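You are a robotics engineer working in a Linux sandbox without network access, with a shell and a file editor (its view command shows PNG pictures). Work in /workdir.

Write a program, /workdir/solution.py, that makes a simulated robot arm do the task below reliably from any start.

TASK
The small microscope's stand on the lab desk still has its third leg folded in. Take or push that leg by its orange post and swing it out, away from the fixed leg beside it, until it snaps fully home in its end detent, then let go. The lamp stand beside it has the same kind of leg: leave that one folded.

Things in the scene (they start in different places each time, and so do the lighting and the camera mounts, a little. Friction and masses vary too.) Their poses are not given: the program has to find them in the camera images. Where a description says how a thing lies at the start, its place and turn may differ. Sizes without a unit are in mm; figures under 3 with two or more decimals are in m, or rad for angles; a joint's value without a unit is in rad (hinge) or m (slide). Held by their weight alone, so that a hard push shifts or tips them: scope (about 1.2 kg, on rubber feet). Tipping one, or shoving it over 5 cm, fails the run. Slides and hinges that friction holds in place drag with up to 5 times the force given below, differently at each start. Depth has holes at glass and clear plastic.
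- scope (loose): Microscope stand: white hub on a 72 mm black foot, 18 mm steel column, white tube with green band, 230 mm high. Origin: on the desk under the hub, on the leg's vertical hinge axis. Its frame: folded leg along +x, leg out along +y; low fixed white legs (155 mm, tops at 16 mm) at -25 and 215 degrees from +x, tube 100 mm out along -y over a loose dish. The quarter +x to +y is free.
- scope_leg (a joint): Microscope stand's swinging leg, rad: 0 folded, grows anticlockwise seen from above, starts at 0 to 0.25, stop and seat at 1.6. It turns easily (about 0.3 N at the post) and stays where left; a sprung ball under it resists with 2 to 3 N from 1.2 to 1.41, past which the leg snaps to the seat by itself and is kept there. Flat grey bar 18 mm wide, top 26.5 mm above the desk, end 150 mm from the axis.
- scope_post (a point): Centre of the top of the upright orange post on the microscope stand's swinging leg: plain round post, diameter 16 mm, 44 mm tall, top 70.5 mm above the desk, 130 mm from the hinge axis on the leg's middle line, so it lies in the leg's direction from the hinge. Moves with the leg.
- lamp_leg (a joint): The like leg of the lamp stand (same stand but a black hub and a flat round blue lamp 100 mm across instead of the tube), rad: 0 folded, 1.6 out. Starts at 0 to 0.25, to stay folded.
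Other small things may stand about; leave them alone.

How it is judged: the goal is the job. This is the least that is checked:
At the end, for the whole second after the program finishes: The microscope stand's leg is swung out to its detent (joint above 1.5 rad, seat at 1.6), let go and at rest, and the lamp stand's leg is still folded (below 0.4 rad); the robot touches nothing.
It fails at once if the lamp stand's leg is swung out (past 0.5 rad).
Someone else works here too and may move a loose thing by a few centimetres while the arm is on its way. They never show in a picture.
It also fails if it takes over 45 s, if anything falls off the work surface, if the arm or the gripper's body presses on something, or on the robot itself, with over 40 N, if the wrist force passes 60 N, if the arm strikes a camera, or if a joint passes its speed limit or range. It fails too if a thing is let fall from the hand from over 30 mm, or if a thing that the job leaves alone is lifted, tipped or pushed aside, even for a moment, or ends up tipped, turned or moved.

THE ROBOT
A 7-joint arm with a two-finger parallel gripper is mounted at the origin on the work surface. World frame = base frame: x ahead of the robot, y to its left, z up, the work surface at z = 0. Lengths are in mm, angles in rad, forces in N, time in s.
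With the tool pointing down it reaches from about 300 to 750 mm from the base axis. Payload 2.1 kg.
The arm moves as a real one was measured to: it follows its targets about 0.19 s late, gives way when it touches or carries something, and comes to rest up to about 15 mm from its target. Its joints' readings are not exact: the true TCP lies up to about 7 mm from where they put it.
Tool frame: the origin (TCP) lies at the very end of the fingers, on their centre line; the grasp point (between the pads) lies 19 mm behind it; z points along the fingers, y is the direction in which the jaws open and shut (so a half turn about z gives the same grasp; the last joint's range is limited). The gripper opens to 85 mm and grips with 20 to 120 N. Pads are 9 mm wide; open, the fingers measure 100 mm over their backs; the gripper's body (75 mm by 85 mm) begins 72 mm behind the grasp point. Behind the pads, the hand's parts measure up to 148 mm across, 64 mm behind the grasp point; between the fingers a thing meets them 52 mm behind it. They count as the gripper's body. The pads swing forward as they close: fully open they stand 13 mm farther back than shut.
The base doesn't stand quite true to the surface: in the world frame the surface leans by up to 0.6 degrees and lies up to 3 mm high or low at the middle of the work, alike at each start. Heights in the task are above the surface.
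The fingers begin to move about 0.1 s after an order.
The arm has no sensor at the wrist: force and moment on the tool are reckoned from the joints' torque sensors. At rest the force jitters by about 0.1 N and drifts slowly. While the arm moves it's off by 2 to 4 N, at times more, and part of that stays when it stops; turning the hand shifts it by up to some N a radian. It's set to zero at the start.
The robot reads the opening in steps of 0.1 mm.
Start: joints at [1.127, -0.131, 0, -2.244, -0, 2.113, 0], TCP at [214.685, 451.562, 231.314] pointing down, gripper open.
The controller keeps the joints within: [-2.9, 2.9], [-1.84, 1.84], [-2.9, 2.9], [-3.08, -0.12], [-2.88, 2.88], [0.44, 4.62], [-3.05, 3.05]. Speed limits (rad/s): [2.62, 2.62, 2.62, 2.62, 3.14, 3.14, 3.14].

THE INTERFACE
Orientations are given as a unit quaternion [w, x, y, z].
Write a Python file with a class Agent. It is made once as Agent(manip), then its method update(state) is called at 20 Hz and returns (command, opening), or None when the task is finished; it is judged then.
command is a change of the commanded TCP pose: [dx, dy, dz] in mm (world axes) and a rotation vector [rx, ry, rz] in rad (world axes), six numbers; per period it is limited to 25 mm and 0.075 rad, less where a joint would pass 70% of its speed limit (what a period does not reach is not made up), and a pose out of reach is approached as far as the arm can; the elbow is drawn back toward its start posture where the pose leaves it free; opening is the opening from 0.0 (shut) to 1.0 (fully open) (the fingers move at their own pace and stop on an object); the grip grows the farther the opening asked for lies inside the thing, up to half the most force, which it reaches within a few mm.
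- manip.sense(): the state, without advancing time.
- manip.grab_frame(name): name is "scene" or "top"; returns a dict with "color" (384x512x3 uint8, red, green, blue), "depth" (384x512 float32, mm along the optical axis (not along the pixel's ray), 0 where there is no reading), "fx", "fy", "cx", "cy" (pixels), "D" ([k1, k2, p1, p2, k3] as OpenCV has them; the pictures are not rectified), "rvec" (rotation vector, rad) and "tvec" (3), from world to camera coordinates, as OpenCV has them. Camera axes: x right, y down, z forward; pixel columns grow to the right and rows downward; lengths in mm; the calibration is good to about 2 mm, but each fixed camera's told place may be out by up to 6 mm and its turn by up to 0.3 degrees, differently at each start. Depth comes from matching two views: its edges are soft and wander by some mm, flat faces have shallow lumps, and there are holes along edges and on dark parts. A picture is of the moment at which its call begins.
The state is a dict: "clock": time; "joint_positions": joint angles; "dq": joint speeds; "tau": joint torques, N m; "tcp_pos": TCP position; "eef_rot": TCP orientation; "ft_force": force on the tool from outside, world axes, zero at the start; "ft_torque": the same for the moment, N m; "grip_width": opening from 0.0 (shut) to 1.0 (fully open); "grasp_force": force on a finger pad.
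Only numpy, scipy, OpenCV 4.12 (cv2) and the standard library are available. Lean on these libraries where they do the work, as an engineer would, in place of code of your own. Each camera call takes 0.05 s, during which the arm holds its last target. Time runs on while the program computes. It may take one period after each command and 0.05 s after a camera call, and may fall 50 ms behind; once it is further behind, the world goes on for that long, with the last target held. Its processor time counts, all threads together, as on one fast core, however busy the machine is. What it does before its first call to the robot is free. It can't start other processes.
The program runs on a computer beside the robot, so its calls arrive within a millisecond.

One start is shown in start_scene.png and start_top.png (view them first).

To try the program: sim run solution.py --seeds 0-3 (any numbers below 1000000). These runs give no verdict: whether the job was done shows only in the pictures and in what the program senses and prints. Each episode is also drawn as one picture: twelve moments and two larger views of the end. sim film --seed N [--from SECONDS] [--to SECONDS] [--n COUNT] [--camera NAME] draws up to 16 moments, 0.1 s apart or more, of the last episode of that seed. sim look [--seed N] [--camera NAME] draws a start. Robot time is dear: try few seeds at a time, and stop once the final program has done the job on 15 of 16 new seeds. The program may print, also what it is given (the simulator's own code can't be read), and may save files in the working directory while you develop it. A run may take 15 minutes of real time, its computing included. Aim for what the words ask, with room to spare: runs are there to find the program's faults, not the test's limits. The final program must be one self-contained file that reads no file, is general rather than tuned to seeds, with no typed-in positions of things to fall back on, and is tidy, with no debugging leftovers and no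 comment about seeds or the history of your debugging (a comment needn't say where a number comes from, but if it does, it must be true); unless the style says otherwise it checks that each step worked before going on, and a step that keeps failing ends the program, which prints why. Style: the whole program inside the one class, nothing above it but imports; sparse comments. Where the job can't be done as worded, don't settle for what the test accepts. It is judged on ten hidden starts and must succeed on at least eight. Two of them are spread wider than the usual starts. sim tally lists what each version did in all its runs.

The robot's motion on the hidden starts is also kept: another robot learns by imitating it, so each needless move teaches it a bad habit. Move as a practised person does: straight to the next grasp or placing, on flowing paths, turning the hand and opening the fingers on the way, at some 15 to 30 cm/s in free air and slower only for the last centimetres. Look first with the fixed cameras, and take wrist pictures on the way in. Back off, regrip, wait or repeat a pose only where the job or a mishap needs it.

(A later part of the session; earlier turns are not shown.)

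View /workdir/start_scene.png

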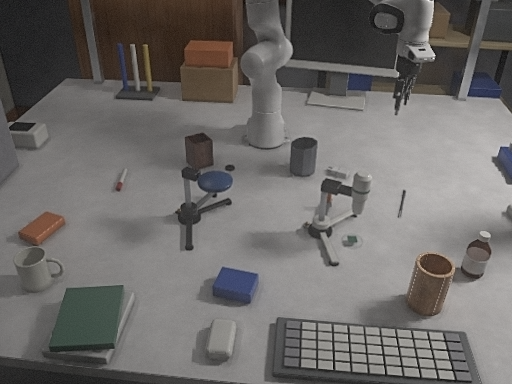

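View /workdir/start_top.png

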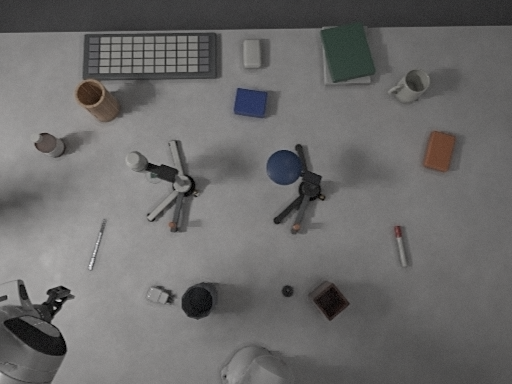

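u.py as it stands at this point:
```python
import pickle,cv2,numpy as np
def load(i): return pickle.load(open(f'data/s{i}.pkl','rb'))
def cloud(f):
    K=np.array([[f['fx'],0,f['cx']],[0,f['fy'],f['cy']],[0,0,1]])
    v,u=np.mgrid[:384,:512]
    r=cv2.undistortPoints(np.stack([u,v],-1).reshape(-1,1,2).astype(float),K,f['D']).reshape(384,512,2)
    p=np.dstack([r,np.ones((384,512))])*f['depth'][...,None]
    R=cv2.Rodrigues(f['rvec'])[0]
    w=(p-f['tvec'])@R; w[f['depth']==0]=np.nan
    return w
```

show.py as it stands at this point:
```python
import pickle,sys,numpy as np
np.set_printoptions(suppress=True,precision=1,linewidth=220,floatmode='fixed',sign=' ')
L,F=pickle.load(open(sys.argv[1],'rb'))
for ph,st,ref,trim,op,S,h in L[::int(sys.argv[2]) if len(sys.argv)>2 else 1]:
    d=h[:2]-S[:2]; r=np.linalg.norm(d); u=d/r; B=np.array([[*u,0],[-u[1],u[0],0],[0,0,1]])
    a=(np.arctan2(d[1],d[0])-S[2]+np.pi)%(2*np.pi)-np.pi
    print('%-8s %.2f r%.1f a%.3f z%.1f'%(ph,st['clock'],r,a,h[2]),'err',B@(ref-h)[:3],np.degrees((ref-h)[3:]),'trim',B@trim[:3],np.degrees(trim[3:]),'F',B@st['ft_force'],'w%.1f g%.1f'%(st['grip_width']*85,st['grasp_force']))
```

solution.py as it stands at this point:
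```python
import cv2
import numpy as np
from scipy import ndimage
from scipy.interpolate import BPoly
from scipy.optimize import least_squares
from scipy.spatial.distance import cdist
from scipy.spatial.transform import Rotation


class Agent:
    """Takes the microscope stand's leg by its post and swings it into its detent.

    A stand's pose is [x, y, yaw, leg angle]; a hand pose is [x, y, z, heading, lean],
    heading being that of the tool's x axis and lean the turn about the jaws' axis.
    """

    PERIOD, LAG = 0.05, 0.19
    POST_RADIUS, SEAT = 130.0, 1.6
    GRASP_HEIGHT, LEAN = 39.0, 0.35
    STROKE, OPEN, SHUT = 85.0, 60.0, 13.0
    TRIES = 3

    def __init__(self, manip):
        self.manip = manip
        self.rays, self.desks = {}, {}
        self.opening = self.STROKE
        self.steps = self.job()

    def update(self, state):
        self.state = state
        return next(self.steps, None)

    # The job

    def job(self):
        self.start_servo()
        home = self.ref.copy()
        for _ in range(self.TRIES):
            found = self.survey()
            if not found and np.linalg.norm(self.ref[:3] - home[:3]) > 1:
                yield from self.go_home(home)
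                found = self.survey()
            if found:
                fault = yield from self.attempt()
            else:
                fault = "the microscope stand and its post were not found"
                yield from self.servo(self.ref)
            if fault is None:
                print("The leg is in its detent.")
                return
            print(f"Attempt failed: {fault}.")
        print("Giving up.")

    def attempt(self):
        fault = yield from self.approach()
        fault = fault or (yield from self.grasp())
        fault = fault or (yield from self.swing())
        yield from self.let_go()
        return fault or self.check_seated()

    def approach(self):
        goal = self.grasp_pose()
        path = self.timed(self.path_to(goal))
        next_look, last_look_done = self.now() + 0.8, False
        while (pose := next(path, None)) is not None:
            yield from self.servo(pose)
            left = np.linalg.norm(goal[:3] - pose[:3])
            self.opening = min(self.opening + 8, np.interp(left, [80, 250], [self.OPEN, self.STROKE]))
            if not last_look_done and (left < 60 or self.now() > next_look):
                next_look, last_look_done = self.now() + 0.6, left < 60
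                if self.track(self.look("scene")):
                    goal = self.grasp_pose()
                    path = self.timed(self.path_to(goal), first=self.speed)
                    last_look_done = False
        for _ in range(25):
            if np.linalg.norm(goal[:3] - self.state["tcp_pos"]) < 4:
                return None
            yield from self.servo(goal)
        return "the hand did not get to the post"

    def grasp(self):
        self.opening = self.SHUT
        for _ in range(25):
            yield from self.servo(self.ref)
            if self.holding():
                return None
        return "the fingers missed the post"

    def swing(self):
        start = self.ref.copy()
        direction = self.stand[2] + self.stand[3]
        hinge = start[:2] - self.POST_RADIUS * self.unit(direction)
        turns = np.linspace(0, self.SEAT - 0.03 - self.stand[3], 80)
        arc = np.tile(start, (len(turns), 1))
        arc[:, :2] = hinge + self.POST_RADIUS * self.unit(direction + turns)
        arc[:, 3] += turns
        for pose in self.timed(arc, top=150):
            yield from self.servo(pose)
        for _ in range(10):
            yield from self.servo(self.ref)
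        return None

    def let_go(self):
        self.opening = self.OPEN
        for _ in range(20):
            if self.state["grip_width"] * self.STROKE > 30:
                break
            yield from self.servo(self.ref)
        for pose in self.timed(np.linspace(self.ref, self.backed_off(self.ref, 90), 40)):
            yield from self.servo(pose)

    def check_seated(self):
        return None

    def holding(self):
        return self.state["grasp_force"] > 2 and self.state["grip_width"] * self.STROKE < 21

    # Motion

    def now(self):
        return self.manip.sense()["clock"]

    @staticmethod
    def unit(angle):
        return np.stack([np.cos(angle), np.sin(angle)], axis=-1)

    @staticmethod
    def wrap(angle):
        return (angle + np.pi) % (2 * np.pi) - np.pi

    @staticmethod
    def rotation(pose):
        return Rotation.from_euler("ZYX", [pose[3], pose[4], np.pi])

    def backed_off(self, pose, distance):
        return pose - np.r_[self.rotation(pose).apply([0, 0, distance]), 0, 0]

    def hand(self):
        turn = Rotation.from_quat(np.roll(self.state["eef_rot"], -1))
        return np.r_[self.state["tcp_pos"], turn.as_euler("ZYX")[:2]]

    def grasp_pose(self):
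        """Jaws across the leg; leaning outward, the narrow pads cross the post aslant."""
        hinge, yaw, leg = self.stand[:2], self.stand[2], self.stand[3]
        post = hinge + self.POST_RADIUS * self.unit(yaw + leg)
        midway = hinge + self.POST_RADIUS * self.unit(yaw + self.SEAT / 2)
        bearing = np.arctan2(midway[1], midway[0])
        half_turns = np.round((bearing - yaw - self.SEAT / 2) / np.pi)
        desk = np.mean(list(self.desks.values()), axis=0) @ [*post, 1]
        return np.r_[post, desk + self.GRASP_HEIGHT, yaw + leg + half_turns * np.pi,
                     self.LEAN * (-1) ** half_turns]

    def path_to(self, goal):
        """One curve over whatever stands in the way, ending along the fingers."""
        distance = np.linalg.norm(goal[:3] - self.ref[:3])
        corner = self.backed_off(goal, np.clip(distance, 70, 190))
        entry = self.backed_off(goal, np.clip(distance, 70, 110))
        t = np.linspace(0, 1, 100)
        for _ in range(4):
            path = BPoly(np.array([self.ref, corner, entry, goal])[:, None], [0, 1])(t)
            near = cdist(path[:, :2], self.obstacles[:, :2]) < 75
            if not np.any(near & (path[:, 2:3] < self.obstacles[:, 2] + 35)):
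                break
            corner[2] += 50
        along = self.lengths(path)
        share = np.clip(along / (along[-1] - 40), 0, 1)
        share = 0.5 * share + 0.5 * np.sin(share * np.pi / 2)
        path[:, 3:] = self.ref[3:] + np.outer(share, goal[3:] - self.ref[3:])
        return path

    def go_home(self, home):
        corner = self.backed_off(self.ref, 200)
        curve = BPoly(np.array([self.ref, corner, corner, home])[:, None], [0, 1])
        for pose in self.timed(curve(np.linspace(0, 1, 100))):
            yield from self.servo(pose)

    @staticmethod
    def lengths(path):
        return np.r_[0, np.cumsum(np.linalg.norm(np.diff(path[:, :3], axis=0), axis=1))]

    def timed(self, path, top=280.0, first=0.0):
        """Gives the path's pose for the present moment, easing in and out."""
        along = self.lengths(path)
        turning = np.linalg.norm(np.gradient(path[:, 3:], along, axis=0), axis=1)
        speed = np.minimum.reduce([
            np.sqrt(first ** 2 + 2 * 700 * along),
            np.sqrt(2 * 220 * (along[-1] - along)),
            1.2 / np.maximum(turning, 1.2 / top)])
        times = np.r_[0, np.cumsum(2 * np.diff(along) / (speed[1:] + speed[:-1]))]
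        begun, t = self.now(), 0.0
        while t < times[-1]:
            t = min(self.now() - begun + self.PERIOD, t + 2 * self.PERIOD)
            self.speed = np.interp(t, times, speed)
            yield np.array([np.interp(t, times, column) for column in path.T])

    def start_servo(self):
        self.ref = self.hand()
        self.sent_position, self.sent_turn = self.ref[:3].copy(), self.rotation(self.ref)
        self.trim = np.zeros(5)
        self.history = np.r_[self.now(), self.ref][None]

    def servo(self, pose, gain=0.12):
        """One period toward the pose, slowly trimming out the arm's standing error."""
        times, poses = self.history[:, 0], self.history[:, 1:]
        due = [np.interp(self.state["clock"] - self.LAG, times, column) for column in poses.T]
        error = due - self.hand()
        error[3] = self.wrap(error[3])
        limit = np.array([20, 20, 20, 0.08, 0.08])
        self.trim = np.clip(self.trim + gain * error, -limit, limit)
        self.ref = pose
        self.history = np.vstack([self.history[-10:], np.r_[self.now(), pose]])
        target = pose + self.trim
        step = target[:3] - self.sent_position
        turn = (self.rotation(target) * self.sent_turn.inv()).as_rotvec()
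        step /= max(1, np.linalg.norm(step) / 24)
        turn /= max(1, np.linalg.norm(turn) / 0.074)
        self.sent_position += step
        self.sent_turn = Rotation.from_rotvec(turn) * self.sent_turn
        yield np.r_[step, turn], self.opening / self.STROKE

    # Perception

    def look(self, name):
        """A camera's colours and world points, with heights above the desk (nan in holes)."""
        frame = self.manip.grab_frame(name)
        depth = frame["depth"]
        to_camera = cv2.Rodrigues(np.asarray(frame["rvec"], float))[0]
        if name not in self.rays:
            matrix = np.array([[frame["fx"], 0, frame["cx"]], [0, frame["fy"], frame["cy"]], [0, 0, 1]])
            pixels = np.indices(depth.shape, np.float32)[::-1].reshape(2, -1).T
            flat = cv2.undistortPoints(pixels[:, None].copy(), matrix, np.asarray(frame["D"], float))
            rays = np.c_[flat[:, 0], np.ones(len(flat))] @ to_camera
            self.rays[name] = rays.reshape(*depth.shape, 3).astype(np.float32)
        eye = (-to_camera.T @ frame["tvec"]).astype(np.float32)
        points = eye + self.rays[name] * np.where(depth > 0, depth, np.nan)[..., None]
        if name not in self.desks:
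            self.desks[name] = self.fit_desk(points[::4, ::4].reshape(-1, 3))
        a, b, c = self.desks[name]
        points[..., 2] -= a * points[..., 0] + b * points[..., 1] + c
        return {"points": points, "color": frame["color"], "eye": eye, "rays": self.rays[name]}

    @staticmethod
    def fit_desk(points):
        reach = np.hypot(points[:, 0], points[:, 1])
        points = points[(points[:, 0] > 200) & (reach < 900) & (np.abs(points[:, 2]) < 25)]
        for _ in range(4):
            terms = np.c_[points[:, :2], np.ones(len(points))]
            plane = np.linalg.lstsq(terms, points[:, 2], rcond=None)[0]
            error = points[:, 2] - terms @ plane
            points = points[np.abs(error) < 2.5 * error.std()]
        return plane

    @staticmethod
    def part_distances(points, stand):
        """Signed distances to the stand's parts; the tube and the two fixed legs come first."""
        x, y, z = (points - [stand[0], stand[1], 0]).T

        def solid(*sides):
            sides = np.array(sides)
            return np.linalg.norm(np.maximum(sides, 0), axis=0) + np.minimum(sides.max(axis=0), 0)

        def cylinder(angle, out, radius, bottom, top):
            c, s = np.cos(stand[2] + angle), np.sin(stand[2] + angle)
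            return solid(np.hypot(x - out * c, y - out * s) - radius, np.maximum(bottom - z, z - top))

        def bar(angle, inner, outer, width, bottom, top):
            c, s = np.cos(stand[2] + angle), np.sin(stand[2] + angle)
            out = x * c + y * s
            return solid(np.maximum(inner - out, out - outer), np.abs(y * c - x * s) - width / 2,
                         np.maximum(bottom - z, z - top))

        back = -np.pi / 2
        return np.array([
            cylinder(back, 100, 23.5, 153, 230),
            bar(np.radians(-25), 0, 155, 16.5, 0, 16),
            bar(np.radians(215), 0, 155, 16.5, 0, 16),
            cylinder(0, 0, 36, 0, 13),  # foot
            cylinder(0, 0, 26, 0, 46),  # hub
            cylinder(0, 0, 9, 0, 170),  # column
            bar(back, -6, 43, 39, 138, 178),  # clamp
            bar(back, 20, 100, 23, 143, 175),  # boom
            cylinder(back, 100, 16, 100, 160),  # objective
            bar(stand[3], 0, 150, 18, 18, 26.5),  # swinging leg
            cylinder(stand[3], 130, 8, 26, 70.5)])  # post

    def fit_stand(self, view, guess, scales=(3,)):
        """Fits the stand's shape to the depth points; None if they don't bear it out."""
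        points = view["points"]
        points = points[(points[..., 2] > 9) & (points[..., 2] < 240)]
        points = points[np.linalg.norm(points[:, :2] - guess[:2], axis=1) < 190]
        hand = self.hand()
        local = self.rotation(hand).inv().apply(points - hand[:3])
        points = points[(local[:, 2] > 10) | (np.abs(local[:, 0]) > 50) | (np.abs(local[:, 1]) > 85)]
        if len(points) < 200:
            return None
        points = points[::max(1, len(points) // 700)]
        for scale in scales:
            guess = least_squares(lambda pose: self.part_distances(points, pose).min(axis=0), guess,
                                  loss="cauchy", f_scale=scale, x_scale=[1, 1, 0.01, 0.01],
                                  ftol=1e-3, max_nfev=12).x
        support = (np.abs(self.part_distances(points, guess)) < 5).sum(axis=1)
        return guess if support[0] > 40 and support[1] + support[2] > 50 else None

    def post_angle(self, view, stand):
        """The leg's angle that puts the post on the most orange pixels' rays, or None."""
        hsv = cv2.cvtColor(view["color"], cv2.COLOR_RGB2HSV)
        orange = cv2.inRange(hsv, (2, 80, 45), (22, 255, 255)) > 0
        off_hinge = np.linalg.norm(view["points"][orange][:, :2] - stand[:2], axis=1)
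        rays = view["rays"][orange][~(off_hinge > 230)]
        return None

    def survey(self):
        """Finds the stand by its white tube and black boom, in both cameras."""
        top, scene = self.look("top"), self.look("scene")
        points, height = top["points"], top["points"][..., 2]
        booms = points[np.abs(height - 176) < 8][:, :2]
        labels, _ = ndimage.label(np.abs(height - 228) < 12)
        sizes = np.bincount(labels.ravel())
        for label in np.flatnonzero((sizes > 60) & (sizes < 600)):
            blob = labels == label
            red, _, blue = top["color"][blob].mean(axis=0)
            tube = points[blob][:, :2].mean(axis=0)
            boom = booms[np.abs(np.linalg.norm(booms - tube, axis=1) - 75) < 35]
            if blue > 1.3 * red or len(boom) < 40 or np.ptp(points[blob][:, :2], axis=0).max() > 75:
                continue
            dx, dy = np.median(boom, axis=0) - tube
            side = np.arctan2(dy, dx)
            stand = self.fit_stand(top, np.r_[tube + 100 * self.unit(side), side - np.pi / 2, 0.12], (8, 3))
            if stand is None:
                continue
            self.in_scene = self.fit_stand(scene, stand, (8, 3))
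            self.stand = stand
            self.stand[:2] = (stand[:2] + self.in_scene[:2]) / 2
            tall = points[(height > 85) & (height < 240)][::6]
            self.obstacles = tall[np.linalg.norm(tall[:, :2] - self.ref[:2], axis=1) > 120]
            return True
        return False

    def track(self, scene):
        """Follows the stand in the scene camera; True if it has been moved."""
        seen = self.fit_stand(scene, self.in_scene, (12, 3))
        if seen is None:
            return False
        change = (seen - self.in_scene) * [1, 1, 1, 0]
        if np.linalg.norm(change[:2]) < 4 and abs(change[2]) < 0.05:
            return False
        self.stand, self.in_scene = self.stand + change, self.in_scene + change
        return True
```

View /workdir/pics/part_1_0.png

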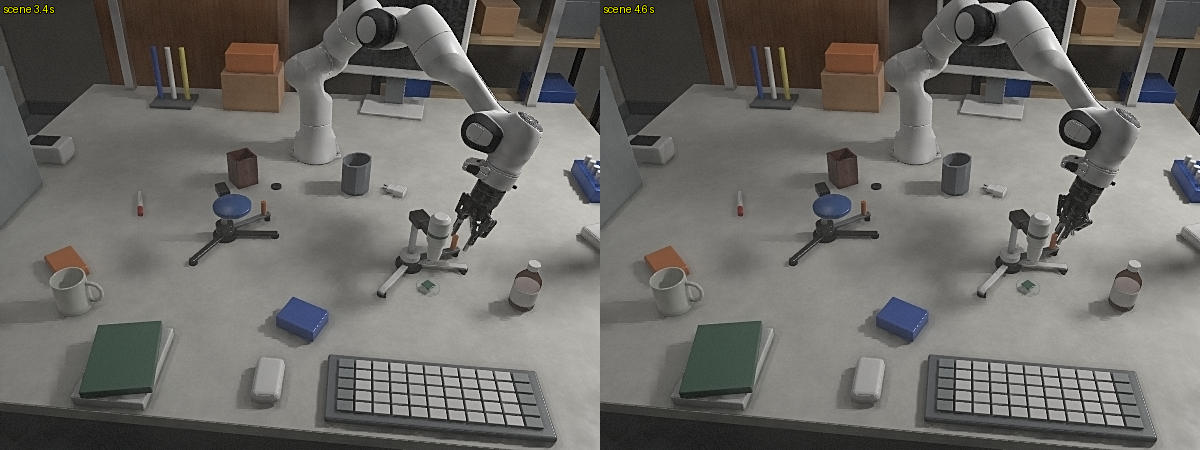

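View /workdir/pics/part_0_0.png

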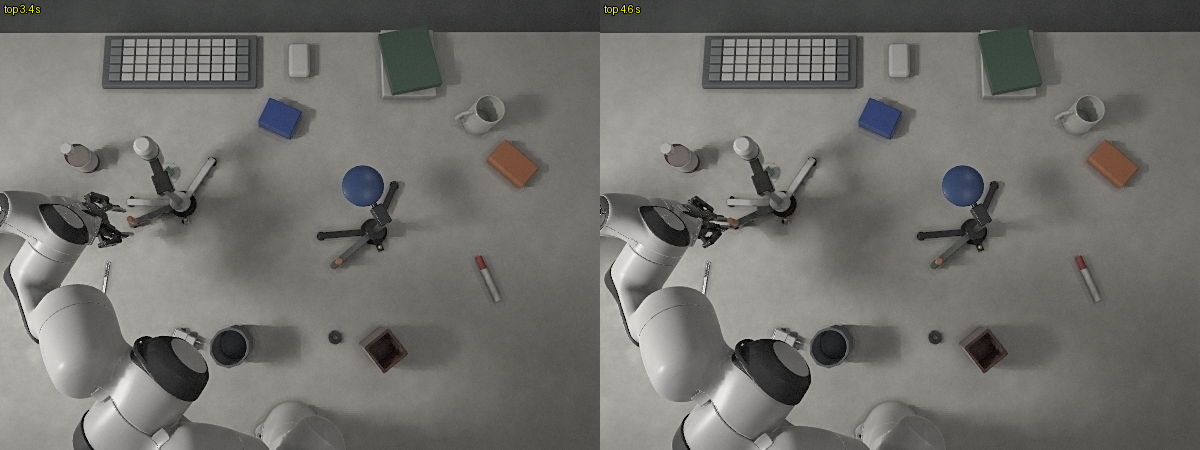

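```bash
cd /workdir; cat > hand.py <<'E'
from u import *
import sys
from scipy.spatial.transform import Rotation as Ro
img=np.full((1100,1900,3),255,'uint8'); crops=[]
for k,fn in enumerate(['data/r_06460.pkl','data/r_15221.pkl']):
  L,F=pickle.load(open(fn,'rb'))
  for n,st,f in F:
    if n!='scene' or st['clock']<1.4 or st['clock']>7: continue
    w=cloud(f).reshape(-1,3); C=f['color'].reshape(-1,3)
    l=Ro.from_quat(np.roll(st['eef_rot'],-1)).inv().apply(w-st['tcp_pos'])
    m=(np.hypot(l[:,0],l[:,1])<110)&(l[:,2]<5)&(l[:,2]>-330)
    for p,c in zip(l[m],C[m]):
        c=tuple(int(x) for x in c[::-1])
        if k==0:
          for xy in [(300+2.5*p[0],1000+3*p[2]),(850+2.5*p[1],1000+3*p[2])]: cv2.circle(img,(int(xy[0]),int(xy[1])),1,c,-1)
        b=int((-p[2]-95)//45)
        if 0<=b<4: cv2.circle(img,(int(1350+k*350+1.8*p[0]),int(950-b*270+1.8*p[1])),1,c,-1)
    K=np.array([[f['fx'],0,f['cx']],[0,f['fy'],f['cy']],[0,0,1]])
    u,v=cv2.projectPoints(st['tcp_pos'][None],f['rvec'],f['tvec'],K,f['D'])[0].ravel().astype(int)
    if v>70: crops.append(cv2.resize(f['color'][v-60:v+15,u-25:u+35,::-1],None,fx=6,fy=6,interpolation=2))
for z in range(0,330,20): cv2.line(img,(0,1000-3*z),(1150,1000-3*z),(255,150,150)); cv2.putText(img,str(z),(0,1000-3*z),0,.5,0)
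for x in range(-80,81,40):
  for o in (300,850): cv2.line(img,(int(o+2.5*x),0),(int(o+2.5*x),1000),(255,150,150))
for k in range(2):
  for b in range(4): cv2.circle(img,(1350+k*350,950-b*270),72,(0,0,255))
cv2.imwrite('a.png',img); cv2.imwrite('b.png',np.hstack(crops[:5]))
E
python hand.py
```

View /workdir/a.png

View /workdir/b.png

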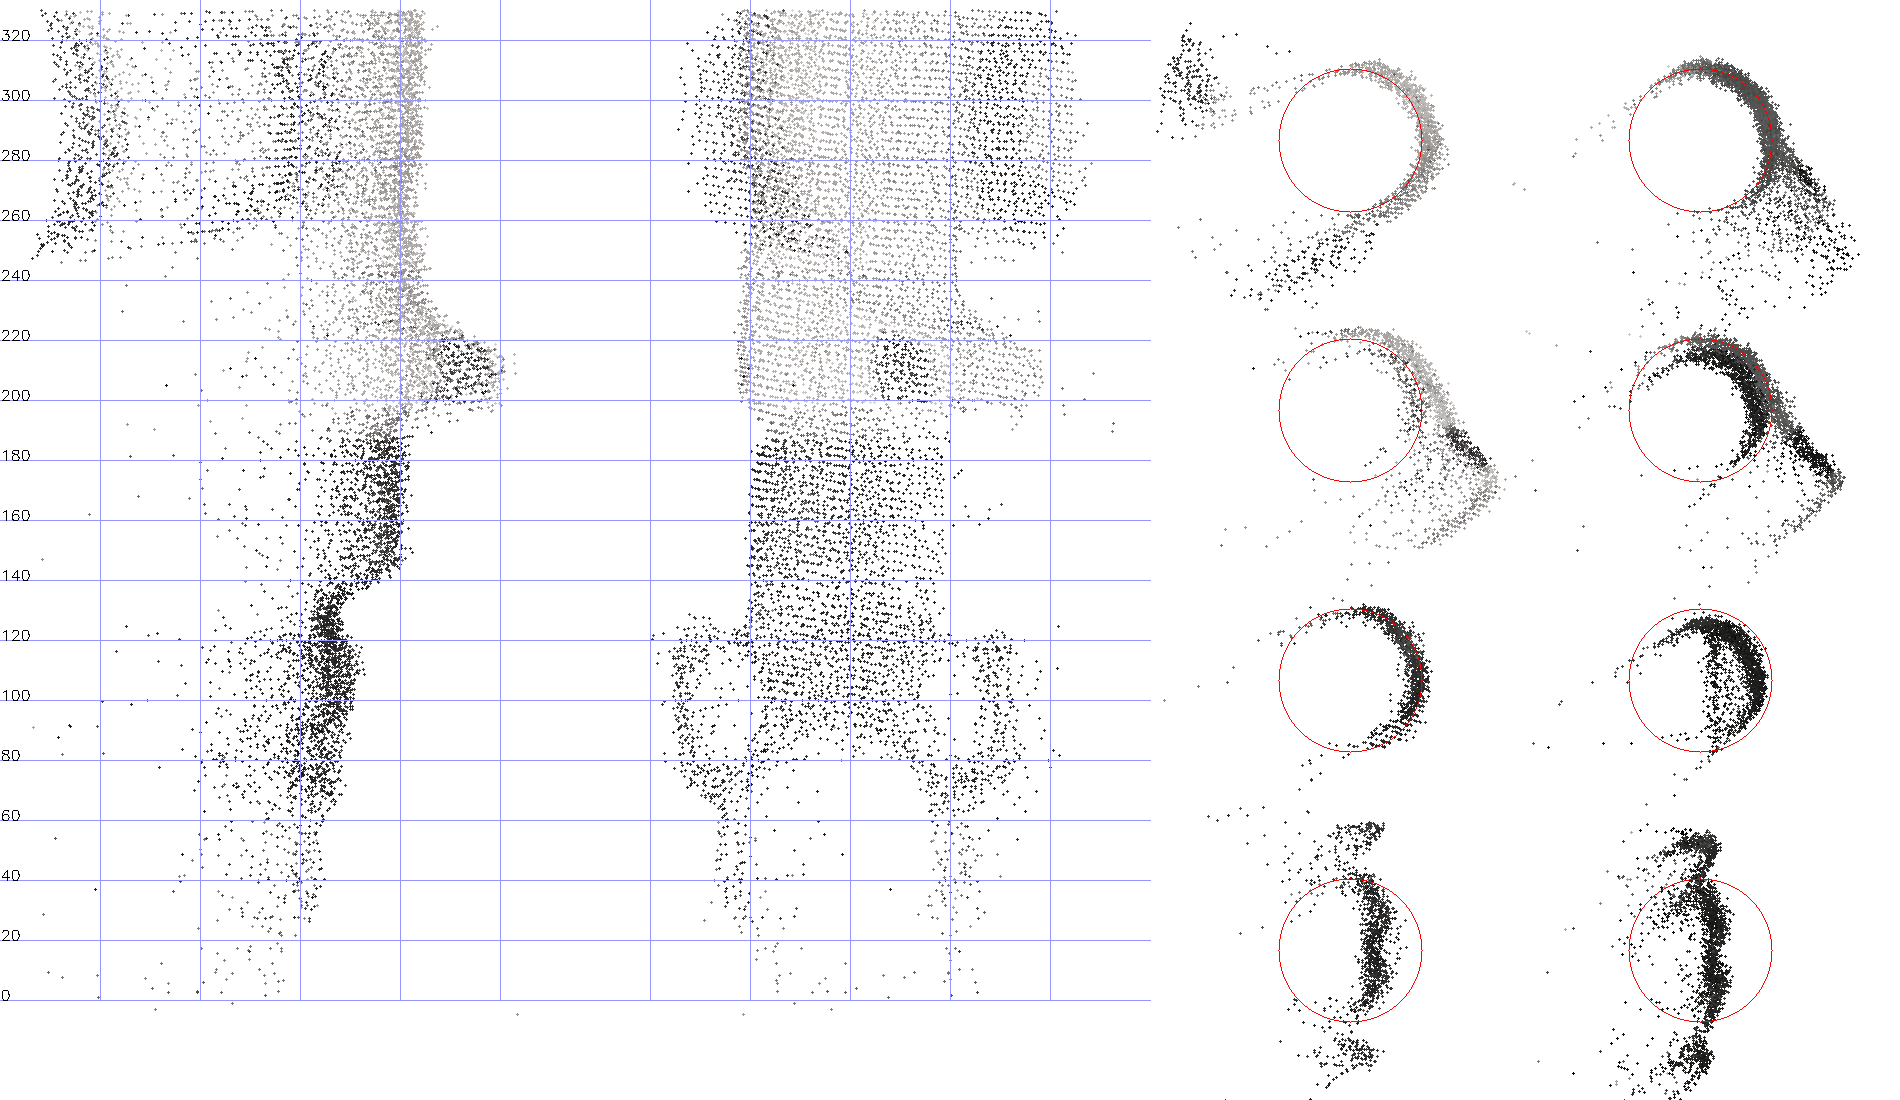

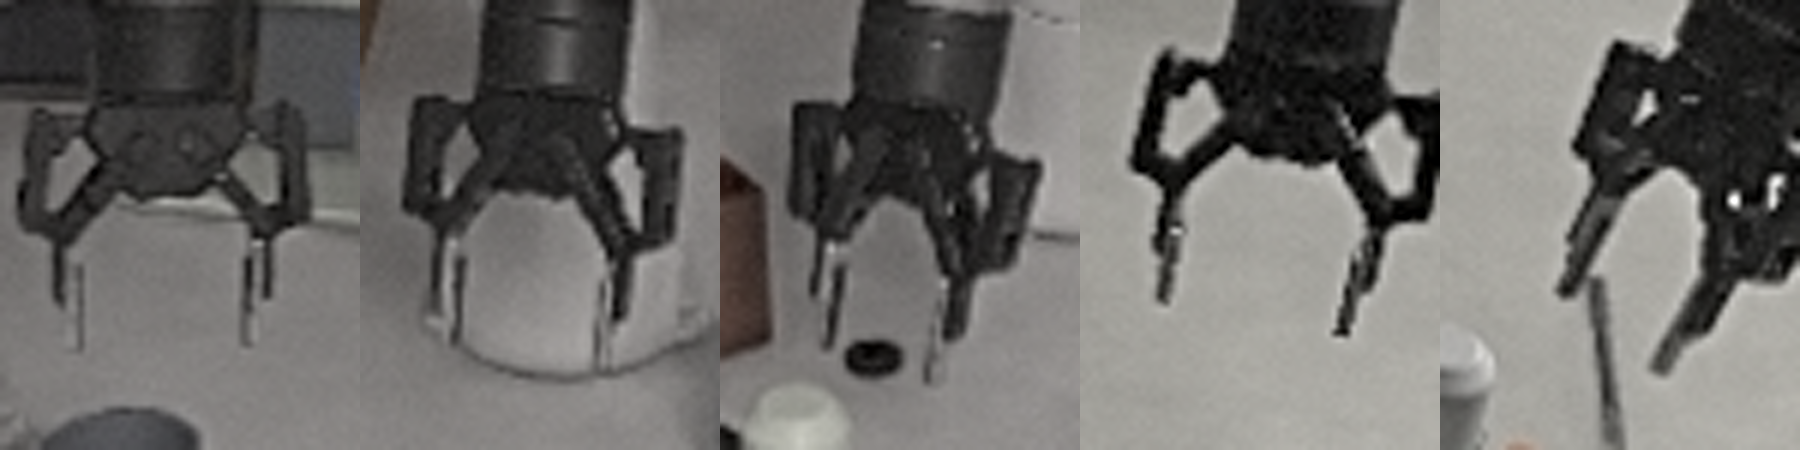

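```bash
cd /workdir; cat > ident.py <<'E'
import pickle,numpy as np
from scipy.optimize import least_squares
np.set_printoptions(suppress=True,precision=3,linewidth=200)
D=[]
for fn,T in [('data/r_15221.pkl',99),('data/r_06460.pkl',4.8)]:
    L,F=pickle.load(open(fn,'rb')); L=[l for l in L if l[1]['clock']<T]
    t=np.array([l[1]['clock'] for l in L]); D.append((t,np.array([l[2][:3]+l[3][:3] for l in L]),np.array([l[6][:3] for l in L])))
def step(x,v,u,p,dt=.005):
    m,b,f,v0=p[:4]
    c=b+f/np.sqrt(v*v+v0*v0); v=(v+dt*(u-x)/m)/(1+dt*c/m); return x+v*dt,v
def sim(p,t,u,x0):
    tt=np.arange(0,t[-1],.005); uu=np.interp(tt-p[4],np.r_[0,t[1]-.075,t[1:]-.025],np.r_[x0,x0,u[:-1]]); x,v=x0,0; o=[]
    for a in uu: o.append(x); x,v=step(x,v,a,p)
    return np.interp(t,tt,o)
if __name__=='__main__':
  for t,u,x in D:
    for a in range(3):
        r=least_squares(lambda p:sim(p,t,u[:,a],x[0,a])-x[:,a],[.01,.15,5,3,.03],bounds=([1e-4,0,0,.1,0],[1,1,30,50,.3]),x_scale=[.01,.1,5,3,.03])
        print(a,r.x,r.fun.std())
E
python ident.py
```

```text
0 [0.025 0.239 3.838 0.1   0.003] 1.9641101805756302
1 [ 0.024  0.014  8.833 11.392  0.   ] 3.5819829551408295
2 [0.027 0.17  7.243 1.7   0.   ] 2.714276513179448
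0 [0.    0.195 4.125 0.1   0.   ] 5.500515851335187
1 [0.032 0.208 4.639 7.662 0.006] 1.6319960366132342
2 [ 0.039  0.26   3.489 50.     0.   ] 2.2117746523273776
```

```bash
cd /workdir; cat > mk.py <<'E'
old=open('solution.py').read()
perc=old[old.index('    # Perception'):old.index('    def fit_stand')]
new='''import cv2
import numpy as np
from scipy import ndimage
from scipy.interpolate import BPoly
from scipy.optimize import least_squares
from scipy.spatial.distance import cdist
from scipy.spatial.transform import Rotation


class Agent:
    """Takes the microscope stand's leg by its post and swings it into its detent.

    The stand's pose is [x, y, yaw, leg angle], placed as the scene camera sees it.
    The hand points down; its pose is [x, y, z, heading of the tool's x axis].
    """

    PERIOD = 0.05
    POST_OUT, SEAT, SEATED = 130.0, 1.6, 1.5
    GRASP_HEIGHT = 43.0
    STROKE, OPEN, SHUT = 85.0, 55.0, 10.0
    FORCE_LIMIT = 22.0
    TRIES = 3

    def __init__(self, manip):
        self.manip = manip
        self.rays, self.desks = {}, {}
        self.opening = self.STROKE
        self.steps = self.job()

    def update(self, state):
        self.state = state
        return next(self.steps, None)

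    # The job

    def job(self):
        self.start_servo()
        home = self.ref.copy()
        known = False
        for _ in range(self.TRIES):
            if not known:
                yield from self.clear_view(home)
            if known or self.survey():
                fault = yield from self.attempt()
                known = self.review()
                if known and self.stand[3] > self.SEATED:
                    print(f"The leg is in its detent, at {self.stand[3]:.2f} rad.")
                    return
            else:
                fault = "the microscope stand and its post were not found"
            print(f"Attempt failed: {fault or 'the leg was not found in its detent'}.")
        print("Giving up.")

    def attempt(self):
        self.left_at = None
        fault = yield from self.approach()
        fault = fault or (yield from self.grasp())
        fault = fault or (yield from self.swing())
        if fault:
            self.ref = self.hand()
        yield from self.let_go()
        return fault

    def approach(self):
        """Comes down around the post, looking again on the way in case the stand is moved."""
        planned = goal = self.pose_at_post(self.stand[3])
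        shift, looks = np.zeros(4), [200, 75]
        for pose in self.timed(self.path_to(planned)):
            left = np.linalg.norm(planned[:3] - pose[:3])
            self.opening = min(self.opening, np.interp(left, [80, 250], [self.OPEN, self.STROKE]))
            lined_up = False
            while not lined_up:
                owed = goal - planned - shift
                shift += owed * 0.3 / max(1, np.linalg.norm(owed[:3]) / 20)
                lined_up = left > 60 or np.linalg.norm(owed[:3]) < 12
                yield self.servo(pose + shift)
            if self.blocked():
                return "the hand met something on its way"
            if looks and left < looks[0]:
                looks.pop(0)
                self.track(self.look("scene"))
                goal = self.pose_at_post(self.stand[3], planned[3])

        if not self.track(self.look("scene")):
            return "the stand was lost from sight"
        goal = self.pose_at_post(self.stand[3], planned[3])
        if np.linalg.norm(goal[:3] - self.ref[:3]) > 18:
            return "the stand was moved at the last moment"
        for _ in range(25):
            yield self.servo(self.ref + 0.5 * (goal - self.ref))
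            error = goal[:3] - self.state["tcp_pos"]
            if np.linalg.norm(error[:2]) < 4 and abs(error[2]) < 8:
                return None
        return "the hand did not get to the post"

    def grasp(self):
        self.opening = self.SHUT
        goal = self.pose_at_post(self.stand[3], self.ref[3])
        for _ in range(16):
            yield self.servo(goal)
            if self.holding():
                return None
        return "the fingers missed the post"

    def swing(self):
        start, heading = self.stand[3], self.ref[3]
        arc = np.array([self.pose_at_post(leg, heading + leg - start)
                        for leg in np.linspace(start, self.SEAT - 0.02, 80)])
        poses = self.timed(arc, top=150)
        for _ in range(70):
            pose = next(poses, None)
            yield self.servo(arc[-1] if pose is None else pose)
            if not self.holding():
                return "the post slipped from the fingers"
            if self.blocked():
                break
            if pose is None and self.leg_angle(self.post_in_hand()) > self.SEAT - 0.05:
                self.left_at = self.post_in_hand()
                return None
        return "the leg would not go all the way"

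    def let_go(self):
        self.opening = max(self.opening, self.OPEN)
        for _ in range(20):
            if self.state["grip_width"] * self.STROKE > 18:
                break
            yield self.servo(self.ref)
        yield from self.follow(np.linspace(self.ref, self.ref + [0, 0, 85, 0], 40))

    def holding(self):
        return self.state["grasp_force"] > 4 and self.state["grip_width"] * self.STROKE < 20

    def blocked(self):
        return np.linalg.norm(self.state["ft_force"]) > self.FORCE_LIMIT

    # Geometry

    @staticmethod
    def unit(angle):
        return np.stack([np.cos(angle), np.sin(angle)], axis=-1)

    @staticmethod
    def nearest(angle, to, period=2 * np.pi):
        return angle + period * np.round((to - angle) / period)

    @staticmethod
    def pointing_down(heading):
        return Rotation.from_euler("ZX", [heading, np.pi])

    @staticmethod
    def tool_rotation(state):
        return Rotation.from_quat(np.roll(state["eef_rot"], -1))

    @staticmethod
    def lengths(path):
        return np.r_[0, np.cumsum(np.linalg.norm(np.diff(path[:, :3], axis=0), axis=1))]

    def hand(self):
        heading = self.tool_rotation(self.state).as_euler("ZYX")[0]
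        return np.r_[self.state["tcp_pos"], self.nearest(heading, self.ref[3])]

    def post_place(self, leg):
        return self.stand[:2] + self.POST_OUT * self.unit(self.stand[2] + leg)

    def post_in_hand(self):
        return self.state["tcp_pos"][:2] + self.hand_offset

    def leg_angle(self, post):
        dx, dy = post - self.stand[:2]
        return self.nearest(np.arctan2(dy, dx) - self.stand[2], self.SEAT / 2)

    def pose_at_post(self, leg, near_heading=None):
        """Jaws across the leg; by default with the last joint mid-range halfway through the swing."""
        if near_heading is None:
            x, y = self.post_place(self.SEAT / 2)
            near_heading = np.arctan2(y, x) + leg - self.SEAT / 2
        post = self.post_place(leg) - self.hand_offset
        desk = np.mean(list(self.desks.values()), axis=0) @ [*post, 1]
        return np.r_[post, desk + self.GRASP_HEIGHT, self.nearest(self.stand[2] + leg, near_heading, np.pi)]

    # Motion

    def path_to(self, goal):
        """One curve over whatever stands in the way, ending straight down."""
        distance = np.linalg.norm(goal[:2] - self.ref[:2])
        corner = goal + [0, 0, min(70 + distance / 2, 190), 0]
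        entry = goal + [0, 0, min(60 + distance / 2, 130), 0]
        for _ in range(4):
            knots = np.array([self.ref, corner, entry, goal + [0, 0, 50, 0], goal])
            path = BPoly(knots[:, None], [0, 1])(np.linspace(0, 1, 100))
            near = cdist(path[:, :2], self.obstacles[:, :2]) < 70
            if not np.any(near & (path[:, 2:3] < self.obstacles[:, 2] + 35)):
                break
            corner[2] += 60
        along = self.lengths(path)
        path[:, 3] = np.interp(along, [0, along[-1] - 45], [self.ref[3], goal[3]])
        return path

    def clear_view(self, home):
        if np.linalg.norm(self.ref[:3] - home[:3]) > 1:
            corner = np.r_[self.ref[:2], home[2] + 70, self.ref[3]]
            knots = np.array([self.ref, corner, corner, home])
            yield from self.follow(BPoly(knots[:, None], [0, 1])(np.linspace(0, 1, 100)))

    def follow(self, path):
        for pose in self.timed(path, braking=600):
            yield self.servo(pose)

    def timed(self, path, top=280.0, braking=250.0):
        """Gives the path's pose for the present moment, easing in and out."""
        along = self.lengths(path)
        turning = np.abs(np.gradient(path[:, 3], along))
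        speed = np.minimum.reduce([
            np.sqrt(2 * 2.5 * top * along),
            np.sqrt(2 * braking * (along[-1] - along)),
            1.2 / np.maximum(turning, 1.2 / top)])
        times = np.r_[0, np.cumsum(2 * np.diff(along) / (speed[1:] + speed[:-1]))]
        t, before = 0.0, self.manip.sense()["clock"]
        while t < times[-1]:
            now = self.manip.sense()["clock"]
            t, before = t + np.clip(now - before, self.PERIOD, 1.5 * self.PERIOD), now
            yield np.array([np.interp(t, times, column) for column in path.T])

    def start_servo(self):
        self.sent_position, self.sent_turn = np.array(self.state["tcp_pos"]), self.tool_rotation(self.state)
        self.ref = np.r_[self.sent_position, self.sent_turn.as_euler("ZYX")[0]]
        self.eased, self.due = self.ref.copy(), self.ref.copy()
        self.error, self.trim = np.zeros(3), np.zeros(3)
        self.clock = self.state["clock"]

    def servo(self, pose):
        """The command for one period; feedback holds the arm to where a frictionless one would be."""
        state = self.manip.sense()
        dt, self.clock = max(state["clock"] - self.clock, self.PERIOD), state["clock"]
        lags = dt / 0.11
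        self.due = self.ref + (self.due - self.ref + lags * (self.eased - self.ref)) * np.exp(-lags)
        self.eased = self.ref + (self.eased - self.ref) * np.exp(-lags)
        error = self.due[:3] - state["tcp_pos"]
        self.trim = np.clip(self.trim + 2.0 * self.PERIOD * error, -8, 8)
        self.trim *= np.exp(-np.linalg.norm(pose[:3] - self.ref[:3]) / 30)
        push = np.clip(1.4 * error + 0.12 * (error - self.error) / dt + self.trim, -18, 18)
        twist = self.pointing_down(self.due[3]) * self.tool_rotation(state).inv()
        twist = Rotation.from_rotvec(np.clip(twist.as_rotvec(), -0.06, 0.06))
        self.ref, self.error = pose, error

        step = pose[:3] + push - self.sent_position
        turn = (twist * self.pointing_down(pose[3]) * self.sent_turn.inv()).as_rotvec()
        step /= max(1, np.linalg.norm(step) / 22)
        turn /= max(1, np.linalg.norm(turn) / 0.074)
        self.sent_position += step
        self.sent_turn = Rotation.from_rotvec(turn) * self.sent_turn
        return np.r_[step, turn], float(self.opening / self.STROKE)

'''+perc.replace('''        frame = self.manip.grab_frame(name)
''','''        state = self.manip.sense()
        frame = self.manip.grab_frame(name)
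''').replace('"rays": self.rays[name]}','"rays": self.rays[name], "state": state}')+'''    def fit_stand(self, view, guess, scales=(10, 3)):
        """Fits the stand's shape to the depth points; None if they don't bear it out."""
        points, state = view["points"], view["state"]
        points = points[(points[..., 2] > 9) & (points[..., 2] < 240)]
        points = points[np.linalg.norm(points[:, :2] - guess[:2], axis=1) < 195]
        local = self.tool_rotation(state).inv().apply(points - state["tcp_pos"])
        points = points[(local[:, 2] > 10) | (np.abs(local[:, 0]) > 50) | (np.abs(local[:, 1]) > 85)]
        if len(points) < 200:
            return None
        points = points[::max(1, len(points) // 600)]
        for scale in scales:
            guess = least_squares(lambda pose: self.part_distances(points, pose).min(axis=0), guess,
                                  loss="cauchy", f_scale=scale, x_scale=[1, 1, 0.01, 0.01],
                                  ftol=1e-3, max_nfev=15).x
        support = (np.abs(self.part_distances(points, guess)) < 5).sum(axis=1)
        return guess if support[0] > 40 and support[1] + support[2] > 50 else None

    def measure_hand(self, scene):
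        """Where the camera sees the gripper's round body, against where the joints put it."""
        points, tcp = scene["points"], scene["state"]["tcp_pos"]
        turn = self.tool_rotation(scene["state"])
        points = points[np.abs(points[..., 2] - tcp[2] - 165) < 14]
        across = ((points - tcp) @ turn.as_matrix())[:, :2]
        across = across[np.linalg.norm(across, axis=1) < 58]
        if len(across) > 60:
            fit = least_squares(lambda centre: np.linalg.norm(across - centre, axis=1) - 37.5, np.zeros(2),
                                loss="cauchy", f_scale=2)
            if np.median(np.abs(fit.fun)) < 3:
                self.hand_offset = turn.apply([*fit.x, 0])[:2]

    def see_post(self, view, offset=0.0):
        """The leg's angle that puts the post on the orange pixels' rays, or None if it's hidden."""
        hsv = cv2.cvtColor(view["color"], cv2.COLOR_RGB2HSV)
        orange = cv2.inRange(hsv, (2, 75, 45), (22, 255, 255)) > 0
        points, rays = view["points"][orange][:, :2], view["rays"][orange]
        close = np.linalg.norm(points - self.stand[:2], axis=1) < 200
        points, rays, eye = points[close], rays[close], view["eye"]
        legs = np.arange(-0.1, self.SEAT + 0.15, 0.01)
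        posts = self.post_place(legs) + offset
        to_posts = posts - eye[:2]
        reach = to_posts @ rays[:, :2].T / np.sum(rays[:, :2] ** 2, axis=1)
        reach = np.clip(reach, (70.5 - eye[2]) / rays[:, 2], (26.5 - eye[2]) / rays[:, 2])
        miss = np.linalg.norm(reach[..., None] * rays[:, :2] - to_posts[:, None], axis=2)
        score = np.sum(np.maximum(1 - (miss / 12) ** 2, 0) * (cdist(posts, points) < 45), axis=1)
        return legs[score.argmax()] if score.max() > 10 else None

    def find_stand(self, top):
        """Looks for the white tube on its black boom, and fits the whole stand there."""
        points, height = top["points"], top["points"][..., 2]
        booms = points[np.abs(height - 176) < 8][:, :2]
        labels, _ = ndimage.label(np.abs(height - 228) < 12)
        sizes = np.bincount(labels.ravel())
        for label in np.flatnonzero((sizes > 60) & (sizes < 600)):
            blob = labels == label
            red, _, blue = top["color"][blob].mean(axis=0)
            tube = points[blob][:, :2].mean(axis=0)
            boom = booms[np.abs(np.linalg.norm(booms - tube, axis=1) - 75) < 35]
            if blue > 1.3 * red or len(boom) < 40 or np.ptp(points[blob][:, :2], axis=0).max() > 75:
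                continue
            dx, dy = np.median(boom, axis=0) - tube
            side = np.arctan2(dy, dx)
            stand = self.fit_stand(top, np.r_[tube + 100 * self.unit(side), side - np.pi / 2, 0.12])
            if stand is not None:
                return stand
        return None

    def survey(self):
        """Finds the stand and its post afresh, with the arm out of the way."""
        top, scene = self.look("top"), self.look("scene")
        in_top = self.find_stand(top)
        in_scene = None if in_top is None else self.fit_stand(scene, in_top)
        if in_scene is None:
            return False
        self.stand = np.r_[in_scene[:2], in_top[2:]]
        self.top_offset = in_top[:2] - in_scene[:2]
        self.hand_offset = -self.top_offset / 2
        leg = self.see_post(top, self.top_offset)
        if leg is None:
            return False
        self.stand[3] = leg
        height = top["points"][..., 2]
        tall = top["points"][ndimage.binary_erosion((height > 85) & (height < 240))][::5]
        self.obstacles = tall[np.linalg.norm(tall[:, :2] - self.ref[:2], axis=1) > 120]
        return True

    def track(self, scene):
        """Follows the stand and the hand in the same picture, so the camera's error drops out."""
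        self.measure_hand(scene)
        seen = self.fit_stand(scene, self.stand, (25, 3))
        if seen is None:
            return False
        # The yaw from above is the better one for as long as the stand stays put.
        if np.linalg.norm(seen[:2] - self.stand[:2]) > 5 or abs(seen[2] - self.stand[2]) > 0.07:
            self.stand[2] = seen[2]
        self.stand[:2] = seen[:2]
        return True

    def review(self):
        """Reads the leg's angle from either camera, or if hidden from where the post was let go."""
        scene = self.look("scene")
        if not self.track(scene):
            return False
        leg = self.see_post(self.look("top"), self.top_offset)
        if leg is None:
            leg = self.see_post(scene)
        if leg is None and self.left_at is not None:
            leg = self.leg_angle(self.left_at)
        if leg is not None:
            self.stand[3] = leg
        return leg is not None
'''
open('solution.py','w').write(new)
E
python mk.py; rm mk.py
sed -i "s/round(s.now(),2)/round(s.manip.sense()['clock'],2)/; s/'check_seated'/'review'/; s/s.F.append((n,s.state,f))/s.F.append((n,st,f))/; s/f=m.grab_frame(n);/st=m.sense(); f=m.grab_frame(n);/; s/s.trim.copy(),/(s.error.copy(),s.sent_position-s.ref[:3],getattr(s,'hand_offset',np.zeros(2))),/" wrap.txt
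cat >> wrap.txt <<'E'
def _mh(s,v): _Base.measure_hand(s,v); print('  hand',s.hand_offset)
def _sp(s,v,*a): r=_Base.see_post(s,v,*a); print('  post','top' if a else 'scn',r, None if getattr(s,'left_at',None) is None else round(s.leg_angle(s.left_at),3)); return r
Agent.measure_hand=_mh; Agent.see_post=_sp
E
cat > show.py <<'E'
import pickle,sys,numpy as np
from scipy.spatial.transform import Rotation as R
np.set_printoptions(suppress=True,precision=1,linewidth=220,floatmode='fixed',sign=' ')
L,F=pickle.load(open(sys.argv[1],'rb'))
for ph,st,ref,(e,push,off),op,S,h in L[::int(sys.argv[2]) if len(sys.argv)>2 else 1]:
    d=h[:2]+off-S[:2]; r=np.linalg.norm(d); u=d/r; B=np.array([[*u,0],[-u[1],u[0],0],[0,0,1]])
    a=(np.arctan2(d[1],d[0])-S[2]+np.pi)%(2*np.pi)-np.pi
    z=R.from_quat(np.roll(st['eef_rot'],-1)).apply([0,0,1])
    print('%-5s %.2f r%.1f a%.3f z%.1f'%(ph[:5],st['clock'],r,a,h[2]),'e',B@e,'u',B@push,'tilt',np.degrees(B@z)[:2],'F',B@st['ft_force'],'w%.1f g%.1f'%(st['grip_width']*85,st['grasp_force']))
E
cat > off.py <<'E'
from u import *; from solution import Agent; import time
np.set_printoptions(suppress=True,precision=3,linewidth=200)
rng=np.random.default_rng(0)
for i in range(12):
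    d=load(i)
    class M:
        k=0
        def sense(s): return d['st']
        def grab_frame(s,n): return d[n][s.k]
    m=M(); a=Agent(m); a.state=d['st']; a.start_servo(); t=time.time(); ok=a.survey(); t=time.time()-t
    S=a.stand.copy(); p=a.path_to(a.pose_at_post(S[3])); m.k=1; sc=a.look('scene')
    info=(a.find_stand(a.look('top'))[3].round(3),a.see_post(sc)); bad=[]
    for k in range(20):
        a.stand=S+np.r_[rng.uniform(20,65)*a.unit(rng.uniform(0,7)),rng.uniform(-.3,.3),0]; r=a.track(sc)
        if not r or np.linalg.norm((a.stand-S)*[1,1,60,0])>4: bad.append((r,a.stand-S))
    print(i,ok,'%.2f'%t,S,info,p[:,2].max().round(),bad)
E
python off.py
```

```text
0 True 0.10 [577.455 299.675  -4.329  -0.   ] (np.float64(0.014), np.float64(0.019999999999999934)) 232.0 []
1 True 0.09 [ 578.036 -161.464   -3.839    0.2  ] (np.float64(0.17), None) 231.0 [(False, array([-44.212,   1.872,   0.259,   0.   ]))]
2 True 0.09 [476.523  97.966  -4.177   0.16 ] (np.float64(0.156), np.float64(0.18999999999999986)) 231.0 []
3 True 0.08 [ 559.747 -165.532   -3.479    0.16 ] (np.float64(0.145), np.float64(0.12999999999999987)) 231.0 []
4 True 0.09 [592.785 326.344  -3.715   0.22 ] (np.float64(0.206), np.float64(0.20999999999999983)) 231.0 []
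5 True 0.09 [ 626.516 -232.627   -4.026    0.25 ] (np.float64(0.25), np.float64(0.21999999999999983)) 231.0 []
Traceback (most recent call last):
  File "/workdir/off.py", line 11, in <module>
    S=a.stand.copy(); p=a.path_to(a.pose_at_post(S[3])); m.k=1; sc=a.look('scene')
                        ~~~~~~~~~^^^^^^^^^^^^^^^^^^^^^^
  File "/workdir/solution.py", line 191, in path_to
    near = cdist(path[:, :2], self.obstacles[:, :2]) < 70
                              ^^^^^^^^^^^^^^
AttributeError: 'Agent' object has no attribute 'obstacles'
```

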